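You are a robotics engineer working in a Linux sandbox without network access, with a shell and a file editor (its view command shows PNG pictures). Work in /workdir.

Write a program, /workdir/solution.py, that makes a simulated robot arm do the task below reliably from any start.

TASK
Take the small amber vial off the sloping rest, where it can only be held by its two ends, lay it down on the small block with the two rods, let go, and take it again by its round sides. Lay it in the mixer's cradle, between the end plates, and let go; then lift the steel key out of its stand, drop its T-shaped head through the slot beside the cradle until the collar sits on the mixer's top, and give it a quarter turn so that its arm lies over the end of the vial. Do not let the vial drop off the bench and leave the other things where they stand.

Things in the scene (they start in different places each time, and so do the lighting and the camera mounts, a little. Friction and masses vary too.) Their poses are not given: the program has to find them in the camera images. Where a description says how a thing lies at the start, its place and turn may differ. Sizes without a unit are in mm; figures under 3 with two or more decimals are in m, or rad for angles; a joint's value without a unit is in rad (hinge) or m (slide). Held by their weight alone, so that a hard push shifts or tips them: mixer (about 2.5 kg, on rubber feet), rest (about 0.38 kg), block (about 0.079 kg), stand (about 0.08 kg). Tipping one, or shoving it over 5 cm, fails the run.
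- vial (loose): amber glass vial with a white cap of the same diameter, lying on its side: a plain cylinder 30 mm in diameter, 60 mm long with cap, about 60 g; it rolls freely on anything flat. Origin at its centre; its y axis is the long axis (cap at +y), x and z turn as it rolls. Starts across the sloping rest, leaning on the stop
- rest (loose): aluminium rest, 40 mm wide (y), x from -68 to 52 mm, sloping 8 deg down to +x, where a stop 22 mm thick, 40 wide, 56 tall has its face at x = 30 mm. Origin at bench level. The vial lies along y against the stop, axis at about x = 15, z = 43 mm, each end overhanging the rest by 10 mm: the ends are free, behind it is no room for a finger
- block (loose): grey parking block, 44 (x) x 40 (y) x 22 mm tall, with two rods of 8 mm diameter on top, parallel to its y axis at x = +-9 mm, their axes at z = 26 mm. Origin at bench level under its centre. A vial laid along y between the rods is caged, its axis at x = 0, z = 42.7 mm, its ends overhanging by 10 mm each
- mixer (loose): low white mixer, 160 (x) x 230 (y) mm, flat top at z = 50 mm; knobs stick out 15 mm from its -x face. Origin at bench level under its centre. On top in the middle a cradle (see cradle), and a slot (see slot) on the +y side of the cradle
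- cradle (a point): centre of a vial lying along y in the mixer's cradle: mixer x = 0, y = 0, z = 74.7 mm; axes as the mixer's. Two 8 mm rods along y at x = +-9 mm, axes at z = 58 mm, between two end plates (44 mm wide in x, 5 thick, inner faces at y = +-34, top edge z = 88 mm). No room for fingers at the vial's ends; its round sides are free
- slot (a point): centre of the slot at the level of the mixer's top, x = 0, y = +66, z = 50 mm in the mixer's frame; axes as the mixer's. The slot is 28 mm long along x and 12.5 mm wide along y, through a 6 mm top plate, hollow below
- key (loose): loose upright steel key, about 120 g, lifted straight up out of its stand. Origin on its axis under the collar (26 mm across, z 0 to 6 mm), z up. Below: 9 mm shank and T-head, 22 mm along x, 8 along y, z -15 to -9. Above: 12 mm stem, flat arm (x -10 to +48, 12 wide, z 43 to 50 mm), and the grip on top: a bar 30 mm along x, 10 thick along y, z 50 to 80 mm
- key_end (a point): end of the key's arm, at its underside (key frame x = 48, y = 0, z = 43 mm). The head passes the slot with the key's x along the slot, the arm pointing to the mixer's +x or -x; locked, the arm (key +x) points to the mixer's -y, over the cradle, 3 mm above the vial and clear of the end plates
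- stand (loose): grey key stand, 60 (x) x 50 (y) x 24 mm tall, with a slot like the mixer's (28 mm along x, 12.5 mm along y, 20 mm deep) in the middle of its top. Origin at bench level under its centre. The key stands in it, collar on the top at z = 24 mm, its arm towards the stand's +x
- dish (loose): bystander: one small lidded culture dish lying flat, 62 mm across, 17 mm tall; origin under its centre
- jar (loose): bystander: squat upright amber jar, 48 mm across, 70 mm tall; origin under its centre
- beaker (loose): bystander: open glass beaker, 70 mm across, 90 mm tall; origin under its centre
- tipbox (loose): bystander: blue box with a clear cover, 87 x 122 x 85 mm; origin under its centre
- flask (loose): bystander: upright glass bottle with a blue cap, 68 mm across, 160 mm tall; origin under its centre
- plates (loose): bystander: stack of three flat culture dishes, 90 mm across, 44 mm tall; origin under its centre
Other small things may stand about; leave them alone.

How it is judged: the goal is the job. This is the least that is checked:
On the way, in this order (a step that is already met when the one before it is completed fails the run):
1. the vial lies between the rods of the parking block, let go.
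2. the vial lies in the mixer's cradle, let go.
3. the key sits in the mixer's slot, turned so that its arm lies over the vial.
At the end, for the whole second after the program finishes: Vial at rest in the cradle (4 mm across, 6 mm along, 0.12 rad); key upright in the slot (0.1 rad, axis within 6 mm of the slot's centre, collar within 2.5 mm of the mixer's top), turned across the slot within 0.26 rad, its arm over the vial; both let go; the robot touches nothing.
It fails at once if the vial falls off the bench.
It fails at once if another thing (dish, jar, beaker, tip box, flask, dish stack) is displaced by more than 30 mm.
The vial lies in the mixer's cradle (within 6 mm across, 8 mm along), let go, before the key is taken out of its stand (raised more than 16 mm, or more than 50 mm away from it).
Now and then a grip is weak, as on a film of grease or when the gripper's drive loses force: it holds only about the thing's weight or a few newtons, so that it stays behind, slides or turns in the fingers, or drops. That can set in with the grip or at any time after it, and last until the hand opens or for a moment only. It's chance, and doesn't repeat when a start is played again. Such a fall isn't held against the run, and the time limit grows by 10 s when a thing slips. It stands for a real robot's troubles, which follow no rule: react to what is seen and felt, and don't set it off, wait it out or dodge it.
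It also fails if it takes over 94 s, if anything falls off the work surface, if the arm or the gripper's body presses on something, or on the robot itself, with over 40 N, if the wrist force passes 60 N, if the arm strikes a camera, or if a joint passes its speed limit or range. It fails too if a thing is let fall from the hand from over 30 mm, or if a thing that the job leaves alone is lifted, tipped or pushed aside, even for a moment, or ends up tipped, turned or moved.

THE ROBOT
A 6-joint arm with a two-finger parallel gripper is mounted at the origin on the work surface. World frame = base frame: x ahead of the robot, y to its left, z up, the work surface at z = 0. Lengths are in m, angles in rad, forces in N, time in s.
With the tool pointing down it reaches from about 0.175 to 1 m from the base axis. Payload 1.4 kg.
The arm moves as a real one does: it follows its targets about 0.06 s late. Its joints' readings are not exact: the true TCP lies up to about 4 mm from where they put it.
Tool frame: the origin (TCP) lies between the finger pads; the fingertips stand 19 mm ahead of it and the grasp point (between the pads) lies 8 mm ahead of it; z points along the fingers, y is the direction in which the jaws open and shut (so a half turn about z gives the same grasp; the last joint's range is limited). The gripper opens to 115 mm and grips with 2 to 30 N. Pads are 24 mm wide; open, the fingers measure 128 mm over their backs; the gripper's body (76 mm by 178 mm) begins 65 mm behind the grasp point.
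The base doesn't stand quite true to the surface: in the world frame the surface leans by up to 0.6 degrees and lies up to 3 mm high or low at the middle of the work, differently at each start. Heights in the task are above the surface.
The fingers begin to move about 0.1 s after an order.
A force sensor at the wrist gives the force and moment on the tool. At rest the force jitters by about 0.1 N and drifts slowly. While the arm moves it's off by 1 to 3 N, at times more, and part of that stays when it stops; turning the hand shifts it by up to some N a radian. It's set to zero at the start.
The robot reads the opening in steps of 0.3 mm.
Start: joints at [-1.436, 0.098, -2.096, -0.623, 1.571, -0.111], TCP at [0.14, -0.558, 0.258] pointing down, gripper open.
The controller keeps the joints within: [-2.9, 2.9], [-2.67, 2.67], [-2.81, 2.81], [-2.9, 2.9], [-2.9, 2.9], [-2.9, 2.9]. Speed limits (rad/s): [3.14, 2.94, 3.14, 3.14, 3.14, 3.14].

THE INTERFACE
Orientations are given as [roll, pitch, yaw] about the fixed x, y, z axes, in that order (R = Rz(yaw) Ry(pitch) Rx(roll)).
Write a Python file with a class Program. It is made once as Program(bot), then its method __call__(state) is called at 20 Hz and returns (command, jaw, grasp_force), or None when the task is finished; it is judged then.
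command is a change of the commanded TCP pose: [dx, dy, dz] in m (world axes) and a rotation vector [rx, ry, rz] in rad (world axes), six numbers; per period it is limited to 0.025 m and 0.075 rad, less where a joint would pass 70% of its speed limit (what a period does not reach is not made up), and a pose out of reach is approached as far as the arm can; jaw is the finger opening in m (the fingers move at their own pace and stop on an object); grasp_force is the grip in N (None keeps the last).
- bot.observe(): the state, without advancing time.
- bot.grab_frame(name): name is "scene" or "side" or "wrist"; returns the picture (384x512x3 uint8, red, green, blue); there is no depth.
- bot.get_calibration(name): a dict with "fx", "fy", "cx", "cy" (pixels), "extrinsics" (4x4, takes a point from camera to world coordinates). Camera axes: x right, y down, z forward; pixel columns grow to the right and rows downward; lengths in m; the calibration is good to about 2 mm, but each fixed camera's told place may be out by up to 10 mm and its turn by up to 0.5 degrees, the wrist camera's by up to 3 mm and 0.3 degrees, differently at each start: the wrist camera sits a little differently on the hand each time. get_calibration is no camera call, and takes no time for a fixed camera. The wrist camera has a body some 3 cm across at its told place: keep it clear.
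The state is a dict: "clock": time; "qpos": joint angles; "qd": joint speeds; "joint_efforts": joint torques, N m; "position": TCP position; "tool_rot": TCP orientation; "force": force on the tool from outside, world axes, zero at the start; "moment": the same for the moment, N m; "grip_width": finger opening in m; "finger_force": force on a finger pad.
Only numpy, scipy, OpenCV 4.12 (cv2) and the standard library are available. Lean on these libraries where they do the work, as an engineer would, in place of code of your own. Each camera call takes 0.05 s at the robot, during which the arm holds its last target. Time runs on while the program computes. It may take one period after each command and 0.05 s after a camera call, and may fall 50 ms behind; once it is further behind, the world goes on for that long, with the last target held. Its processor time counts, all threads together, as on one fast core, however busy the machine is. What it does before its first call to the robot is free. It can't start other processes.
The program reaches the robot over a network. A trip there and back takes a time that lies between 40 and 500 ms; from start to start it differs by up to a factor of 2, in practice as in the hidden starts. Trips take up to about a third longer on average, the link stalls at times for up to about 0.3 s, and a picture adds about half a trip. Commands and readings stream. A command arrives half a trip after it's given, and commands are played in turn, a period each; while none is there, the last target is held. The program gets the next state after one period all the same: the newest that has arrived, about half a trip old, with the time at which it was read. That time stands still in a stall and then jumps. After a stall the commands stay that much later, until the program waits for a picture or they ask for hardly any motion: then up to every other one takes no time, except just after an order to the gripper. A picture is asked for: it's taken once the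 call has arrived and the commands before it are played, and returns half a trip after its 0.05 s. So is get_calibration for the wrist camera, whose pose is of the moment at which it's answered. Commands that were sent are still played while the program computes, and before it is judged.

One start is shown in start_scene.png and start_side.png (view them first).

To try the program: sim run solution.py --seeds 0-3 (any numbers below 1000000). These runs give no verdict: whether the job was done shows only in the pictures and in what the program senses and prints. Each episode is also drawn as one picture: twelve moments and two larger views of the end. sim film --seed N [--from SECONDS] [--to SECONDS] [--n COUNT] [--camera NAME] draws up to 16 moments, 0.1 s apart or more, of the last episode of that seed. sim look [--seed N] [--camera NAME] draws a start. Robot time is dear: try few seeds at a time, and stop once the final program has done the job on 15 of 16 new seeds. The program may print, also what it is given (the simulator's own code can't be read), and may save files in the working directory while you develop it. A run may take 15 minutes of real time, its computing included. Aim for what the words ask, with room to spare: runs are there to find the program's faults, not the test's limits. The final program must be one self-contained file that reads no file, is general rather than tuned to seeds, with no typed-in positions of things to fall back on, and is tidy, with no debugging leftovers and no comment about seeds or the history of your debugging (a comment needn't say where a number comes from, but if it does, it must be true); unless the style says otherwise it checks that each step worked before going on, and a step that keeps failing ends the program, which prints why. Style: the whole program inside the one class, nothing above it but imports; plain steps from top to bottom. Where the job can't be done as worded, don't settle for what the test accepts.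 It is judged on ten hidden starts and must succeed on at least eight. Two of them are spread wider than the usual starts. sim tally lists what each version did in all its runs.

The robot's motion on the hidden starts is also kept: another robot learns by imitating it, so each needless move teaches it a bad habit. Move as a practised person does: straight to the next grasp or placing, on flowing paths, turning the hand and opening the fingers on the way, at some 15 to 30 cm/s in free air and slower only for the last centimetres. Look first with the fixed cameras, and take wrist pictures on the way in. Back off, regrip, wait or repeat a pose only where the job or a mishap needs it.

View /workdir/start_scene.png

View /workdir/start_side.png

```bash
cd /workdir; ls -la; sim --help; sim run --help; sim look --help; sim film --help; nproc; python3 -c "import cv2,scipy,numpy,sys;print(cv2.__version__,scipy.__version__,numpy.__version__,sys.version)"; pip list 2>/dev/null
```

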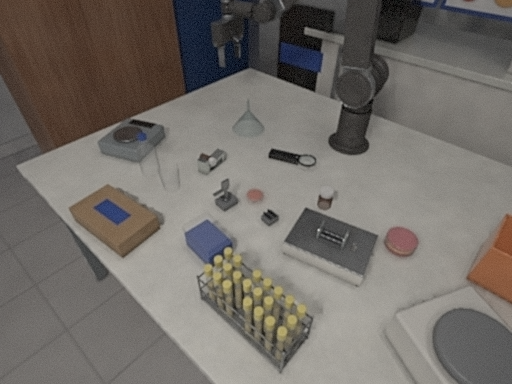

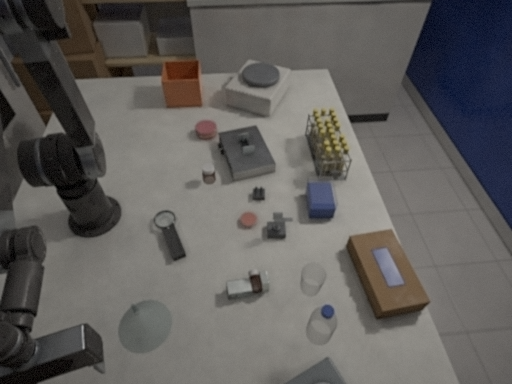

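```text
total 548
drwxr-xr-x  3 agent agent   4096 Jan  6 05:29 .
drwxr-xr-x 23 root  root    4096 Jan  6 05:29 ..
drwxr-xr-x  2 agent agent   4096 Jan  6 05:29 pics
-rw-r--r--  1 agent agent 292815 Jan  1  1970 start_scene.png
-rw-r--r--  1 agent agent 251489 Jan  1  1970 start_side.png
usage: sim [-h] {run,look,film,tally} ...

positional arguments:
  {run,look,film,tally}

options:
  -h, --help            show this help message and exit
usage: sim run [-h] [--seeds SEEDS] [--film] program

positional arguments:
  program

options:
  -h, --help     show this help message and exit
  --seeds SEEDS
  --film
usage: sim look [-h] [--seed SEED] [--camera CAMERA]

options:
  -h, --help       show this help message and exit
  --seed SEED
  --camera CAMERA
usage: sim film [-h] [--seed SEED] [--from START] [--to STOP] [--n N]
                [--camera CAMERA]

options:
  -h, --help       show this help message and exit
  --seed SEED
  --from START
  --to STOP
  --n N
  --camera CAMERA
4
4.12.0 1.16.1 2.3.5 3.13.15 (main, Aug  5 2026, 12:25:43) [GCC 15.3.0]
```

```bash
cd /workdir; mkdir -p data dev; cat > dev/probe.py <<'E'
import numpy as np, pickle, time, os
class Program:
    def __init__(s,bot):
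        s.bot=bot
        d={}
        print(bot.observe())
        for n in ['scene','side','wrist']:
            d[n]=(bot.grab_frame(n),bot.get_calibration(n))
            print(n,d[n][1],bot.observe()['clock'])
        d['state']=bot.observe()
        pickle.dump(d,open('data/start_%d.pkl'%int(time.time()*1000),'wb'))
        print(dir(bot))
    def __call__(s,st):
        return None
E
time sim run dev/probe.py --seeds 0-1; ls -la data pics; sim tally
```

```text
seed 0: ran (1.86 s)
  peaks (forces smoothed over 0.04 s; joint_speed as a share of its limit): {'wrist_N': 0.02, 'joint_speed': 0.0}
  printed:
    {'clock': 0.0, 'qpos': array([-1.43641988,  0.09857068, -2.09568289, -0.62241195,  1.57080091,
           -0.1114556 ]), 'qd': array([ 2.36033100e-03, -8.09943062e-04, -3.80671937e-03, -4.72406086e-05,
           -2.92076525e-03,  4.20525177e-04]), 'joint_efforts': array([-3.20249334e-02, -1.75170432e+01,  1.52661607e+01, -2.29376113e+00,
           -4.80058776e-03,  6.40685717e-03]), 'position': array([ 0.13989129, -0.55764688,  0.25708289]), 'tool_rot': array([-3.14147184e+00,  1.03830239e-03, -1.32496422e+00]), 'force': array([0., 0., 0.]), 'moment': array([-4.26964389e-05, -6.00752536e-04,  3.63401457e-04]), 'finger_force': 0.0, 'grip_width': 0.11520399999999999}
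    scene {'fx': 324.0888791218075, 'fy': 324.0888791218075, 'cx': 258.770672355239, 'cy': 193.04675077265878, 'extrinsics': array([[-0.64710432,  0.53617698, -0.54200576,  1.08568273],
           [ 0.762245  ,  0.46940043, -0.44569698,  0.45240038],
           [ 0.01544528, -0.70155362, -0.71244927,  0.79041762],
           [ 0.        ,  0.        ,  0.        ,  1.        ]])} 0.1167
    side {'fx': 349.96184790574677, 'fy': 349.96184790574677, 'cx': 254.6805303877895, 'cy': 186.99593262521205, 'extrinsics': array([[ 9.90576000e-01, -1.03640129e-01,  8.95427897e-02,
             4.51410860e-01],
           [-1.36962613e-01, -7.52686171e-01,  6.43975753e-01,
            -7.43675365e-01],
           [ 6.55889574e-04, -6.50170940e-01, -7.59787680e-01,
             9.37062082e-01],
           [ 0.00000000e+00,  0.00000000e+00,  0.00000000e+00,
             1.00000000e+00]])} 0.2583
    wrist {'fx': 284.27921850700466, 'fy': 284.27921850700466, 'cx': 254.22620540094155, 'cy': 196.98647512339195, 'extrinsics': array([[-0.97004469, -0.23132775, -0.07416714,  0.16715876],
           [-0.24292365,  0.92520199,  0.29152938, -0.63378386],
           [ 0.00118075,  0.30081348, -0.95368226,  0.38760385],
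           [ 0.        ,  0.        ,  0.        ,  1.        ]])} 0.5167
    ['IKError', '__class__', '__delattr__', '__dict__', '__dir__', '__doc__', '__eq__', '__format__', '__ge__', '__getattribute__', '__getstate__', '__gt__', '__hash__', '__init__', '__init_subclass__', '__le__', '__lt__', '__module__', '__ne__', '__new__', '__reduce__', '__reduce_ex__', '__repr__', '__setattr__', '__sizeof__', '__str__', '__subclasshook__', '__weakref__', 'get_calibration', 'grab_frame', 'observe']
seed 1: ran (1.87 s)
  peaks (forces smoothed over 0.04 s; joint_speed as a share of its limit): {'wrist_N': 0.04, 'joint_speed': 0.0}
  printed:
    {'clock': 0.0, 'qpos': array([-1.43639991,  0.09859966, -2.09571908, -0.62245181,  1.570805  ,
           -0.11138692]), 'qd': array([-0.00075313,  0.00054498, -0.0030181 , -0.00112248,  0.00453897,
            0.00360675]), 'joint_efforts': array([ 1.61424389e-01, -1.76720860e+01,  1.52271521e+01, -2.28851118e+00,
            1.93531665e-02,  1.50336102e-02]), 'position': array([ 0.13990197, -0.55763482,  0.25705391]), 'tool_rot': array([-3.14146503e+00,  1.06299859e-03, -1.32501292e+00]), 'force': array([0., 0., 0.]), 'moment': array([0.00696306, 0.00464177, 0.00262376]), 'finger_force': 0.0, 'grip_width': 0.11520399999999999}
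    scene {'fx': 324.0888791218075, 'fy': 324.0888791218075, 'cx': 258.770672355239, 'cy': 193.04675077265878, 'extrinsics': array([[-0.62082143,  0.54300371, -0.56544472,  1.09619354],
           [ 0.78386026,  0.44099576, -0.43713365,  0.43695228],
           [ 0.01199353, -0.71461158, -0.69941865,  0.7381919 ],
           [ 0.        ,  0.        ,  0.        ,  1.        ]])} 0.1167
    side {'fx': 349.96184790574677, 'fy': 349.96184790574677, 'cx': 254.6805303877895, 'cy': 186.99593262521205, 'extrinsics': array([[ 0.98591733, -0.14499235,  0.08333203,  0.45882862],
           [-0.16487639, -0.75938294,  0.62940712, -0.72401227],
           [-0.02797829, -0.63428288, -0.77259462,  0.95440778],
           [ 0.        ,  0.        ,  0.        ,  1.        ]])} 0.2833
    wrist {'fx': 284.27921850700466, 'fy': 284.27921850700466, 'cx': 254.22620540094155, 'cy': 196.98647512339195, 'extrinsics': array([[-0.97004606, -0.2313219 , -0.07416745,  0.16715581],
           [-0.24291815,  0.92520622,  0.29152054, -0.63378632],
           [ 0.0011851 ,  0.30080497, -0.95368494,  0.38760529],
           [ 0.        ,  0.        ,  0.        ,  1.        ]])} 0.5333
    ['IKError', '__class__', '__delattr__', '__dict__', '__dir__', '__doc__', '__eq__', '__format__', '__ge__', '__getattribute__', '__getstate__', '__gt__', '__hash__', '__init__', '__init_subclass__', '__le__', '__lt__', '__module__', '__ne__', '__new__', '__reduce__', '__reduce_ex__', '__repr__', '__setattr__', '__sizeof__', '__str__', '__subclasshook__', '__weakref__', 'get_calibration', 'grab_frame', 'observe']
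2 run
data:
total 3472
drwxr-xr-x 2 agent agent    4096 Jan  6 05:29 .
drwxr-xr-x 5 agent agent    4096 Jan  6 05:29 ..
-rw-r--r-- 1 agent agent 1771048 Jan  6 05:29 start_1799213372369.pkl
-rw-r--r-- 1 agent agent 1771048 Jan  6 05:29 start_1799213372396.pkl

pics:
total 8
drwxr-xr-x 2 agent agent 4096 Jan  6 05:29 .
drwxr-xr-x 5 agent agent 4096 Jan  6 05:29 ..
version 1, dev/probe.py: 2 runs, on seeds 0-1; peak wrist force 0 N, highest fall 0 mm, largest shift of a thing to be left alone 0 mm
The program as it stands hasn't run.

real	0m3.242s
user	0m0.019s
sys	0m0.008s
```

```bash
cd /workdir; sim look --seed 2; sim look --seed 2 --camera wrist; ls -la . pics .[a-z]*; python3 -c "
import cv2,glob
for f in glob.glob('pics/*'): print(f,cv2.imread(f).shape)"
```

```text
picture: /workdir/pics/look_1.png
picture: /workdir/pics/look_2.png
.:
total 556
drwxr-xr-x  5 agent agent   4096 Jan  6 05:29 .
drwxr-xr-x 23 root  root    4096 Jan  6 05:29 ..
drwxr-xr-x  2 agent agent   4096 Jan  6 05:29 data
drwxr-xr-x  2 agent agent   4096 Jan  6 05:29 dev
drwxr-xr-x  2 agent agent   4096 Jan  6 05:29 pics
-rw-r--r--  1 agent agent 292815 Jan  1  1970 start_scene.png
-rw-r--r--  1 agent agent 251489 Jan  1  1970 start_side.png

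pics:
total 512
drwxr-xr-x 2 agent agent   4096 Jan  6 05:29 .
drwxr-xr-x 5 agent agent   4096 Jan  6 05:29 ..
-rw-r--r-- 1 agent agent 298237 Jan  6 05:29 look_1.png
-rw-r--r-- 1 agent agent 214336 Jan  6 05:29 look_2.png
pics/look_1.png (384, 512, 3)
pics/look_2.png (384, 512, 3)
ls: cannot access '.[a-z]*': No such file or directory
```

```bash
cd /workdir; for s in 3 4 5 6 7 8 9 10; do sim look --seed $s --camera scene;  sim look --seed $s --camera side; done >/dev/null; python3 -c "
import cv2,numpy as np
ims=[cv2.imread('pics/look_%d.png'%i) for i in range(3,19)]
cv2.imwrite('m1.png',np.vstack([np.hstack(ims[i:i+4]) for i in range(0,16,4)]))
a=cv2.imread('start_scene.png')[120:300,170:430];b=cv2.imread('start_side.png')[110:320,150:410]
cv2.imwrite('m2.png',cv2.resize(np.vstack([a,b]),None,fx=4,fy=4,interpolation=cv2.INTER_CUBIC))
"
```

View /workdir/m1.png

View /workdir/m2.png

View /workdir/pics/look_2.png

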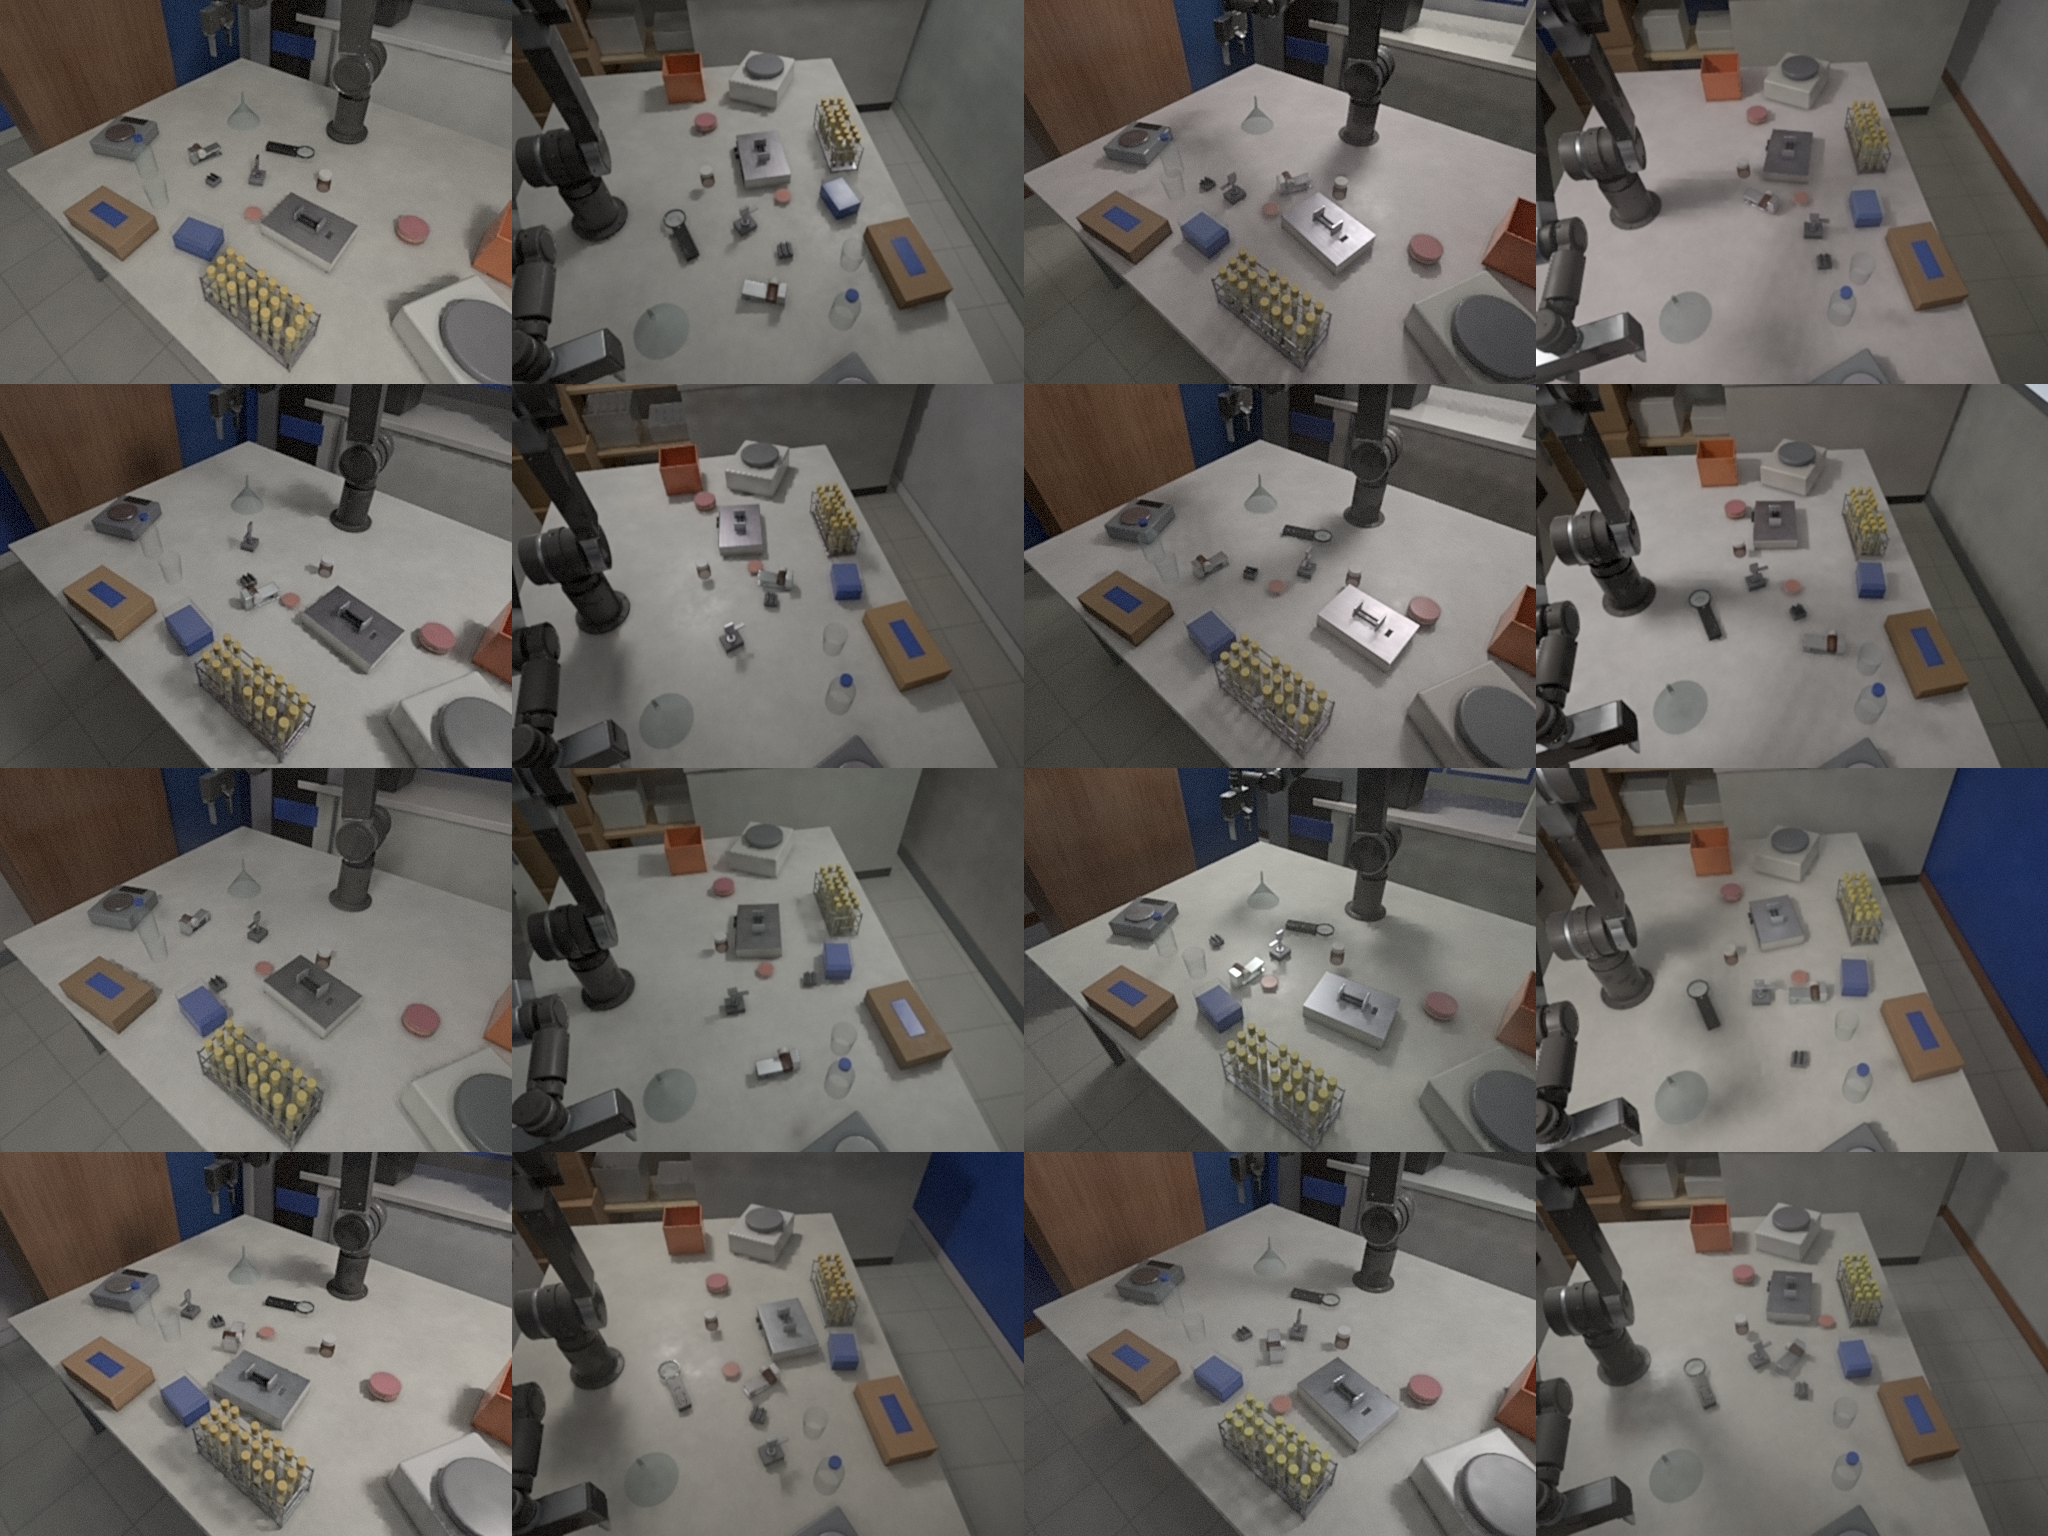

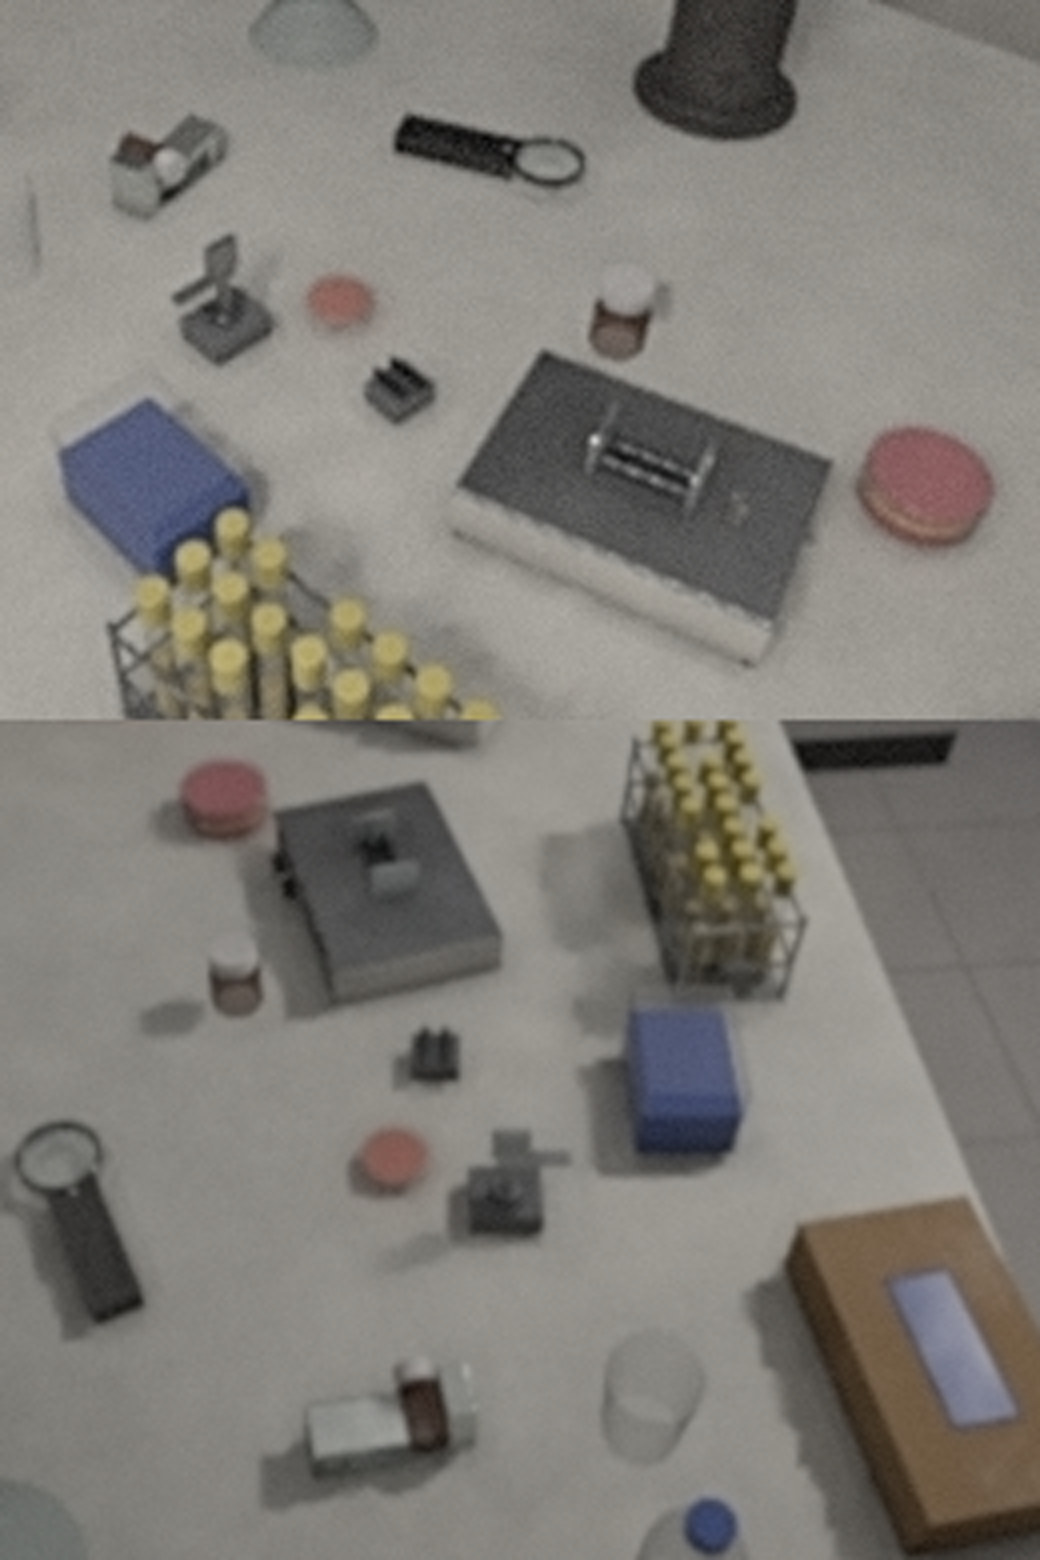

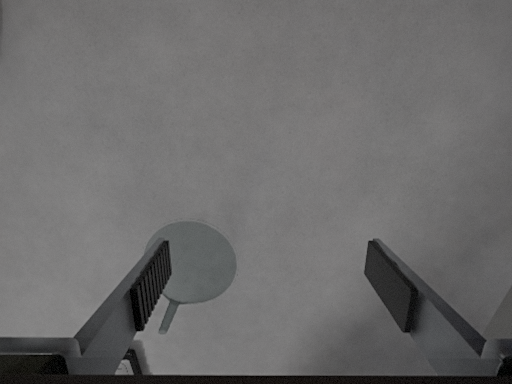

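```bash
cd /workdir; rm data/*; cat > dev/probe.py <<'E'
import numpy as np, pickle, time, os
class Program:
    def __init__(s,bot):
        d={}
        for n in ['scene','side','wrist']:
            d[n]=(bot.grab_frame(n),bot.get_calibration(n))
        d['state']=bot.observe()
        f='data/tmp_%d.pkl'%time.time_ns()
        pickle.dump(d,open(f,'wb'))
        print('FILE',f,d['state']['clock'])
    def __call__(s,st):
        return None
E
cat > dev/ren.py <<'E'
import sys,re,os
seed=None
for l in sys.stdin:
    m=re.match(r'seed (\d+)',l)
    if m: seed=m.group(1)
    m=re.search(r'FILE (\S+)',l)
    if m and os.path.exists(m.group(1)): os.rename(m.group(1),'data/%s_%s.pkl'%(sys.argv[1],seed))
    print(l,end='')
E
sim run dev/probe.py --seeds 0-31 | python3 dev/ren.py start | grep FILE | awk '{printf "%s ", $3}'; ls data; python3 -c "
import pickle,cv2,numpy as np
ims=[]
for s in range(12,32):
    d=pickle.load(open('data/start_%d.pkl'%s,'rb'))
    ims.append(d['side'][0][60:384,120:440,::-1])
cv2.imwrite('m1.png',np.vstack([np.hstack(ims[i:i+5]) for i in range(0,20,5)]))
"
```

View /workdir/m1.png

```text
0.5167 0.5333 0.6 0.4 0.5 0.6917 0.5417 0.4667 0.4167 0.5417 0.4917 0.4333 0.5167 0.525 0.375 0.4 0.375 0.4167 0.55 0.5333 0.4 0.475 0.4083 0.4917 0.425 0.55 0.4833 0.5333 0.3833 0.575 0.4833 0.4667 start_0.pkl
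start_1.pkl
start_10.pkl
start_11.pkl
start_12.pkl
start_13.pkl
start_14.pkl
start_15.pkl
start_16.pkl
start_17.pkl
start_18.pkl
start_19.pkl
start_2.pkl
start_20.pkl
start_21.pkl
start_22.pkl
start_23.pkl
start_24.pkl
start_25.pkl
start_26.pkl
start_27.pkl
start_28.pkl
start_29.pkl
start_3.pkl
start_30.pkl
start_31.pkl
start_4.pkl
start_5.pkl
start_6.pkl
start_7.pkl
start_8.pkl
start_9.pkl
```

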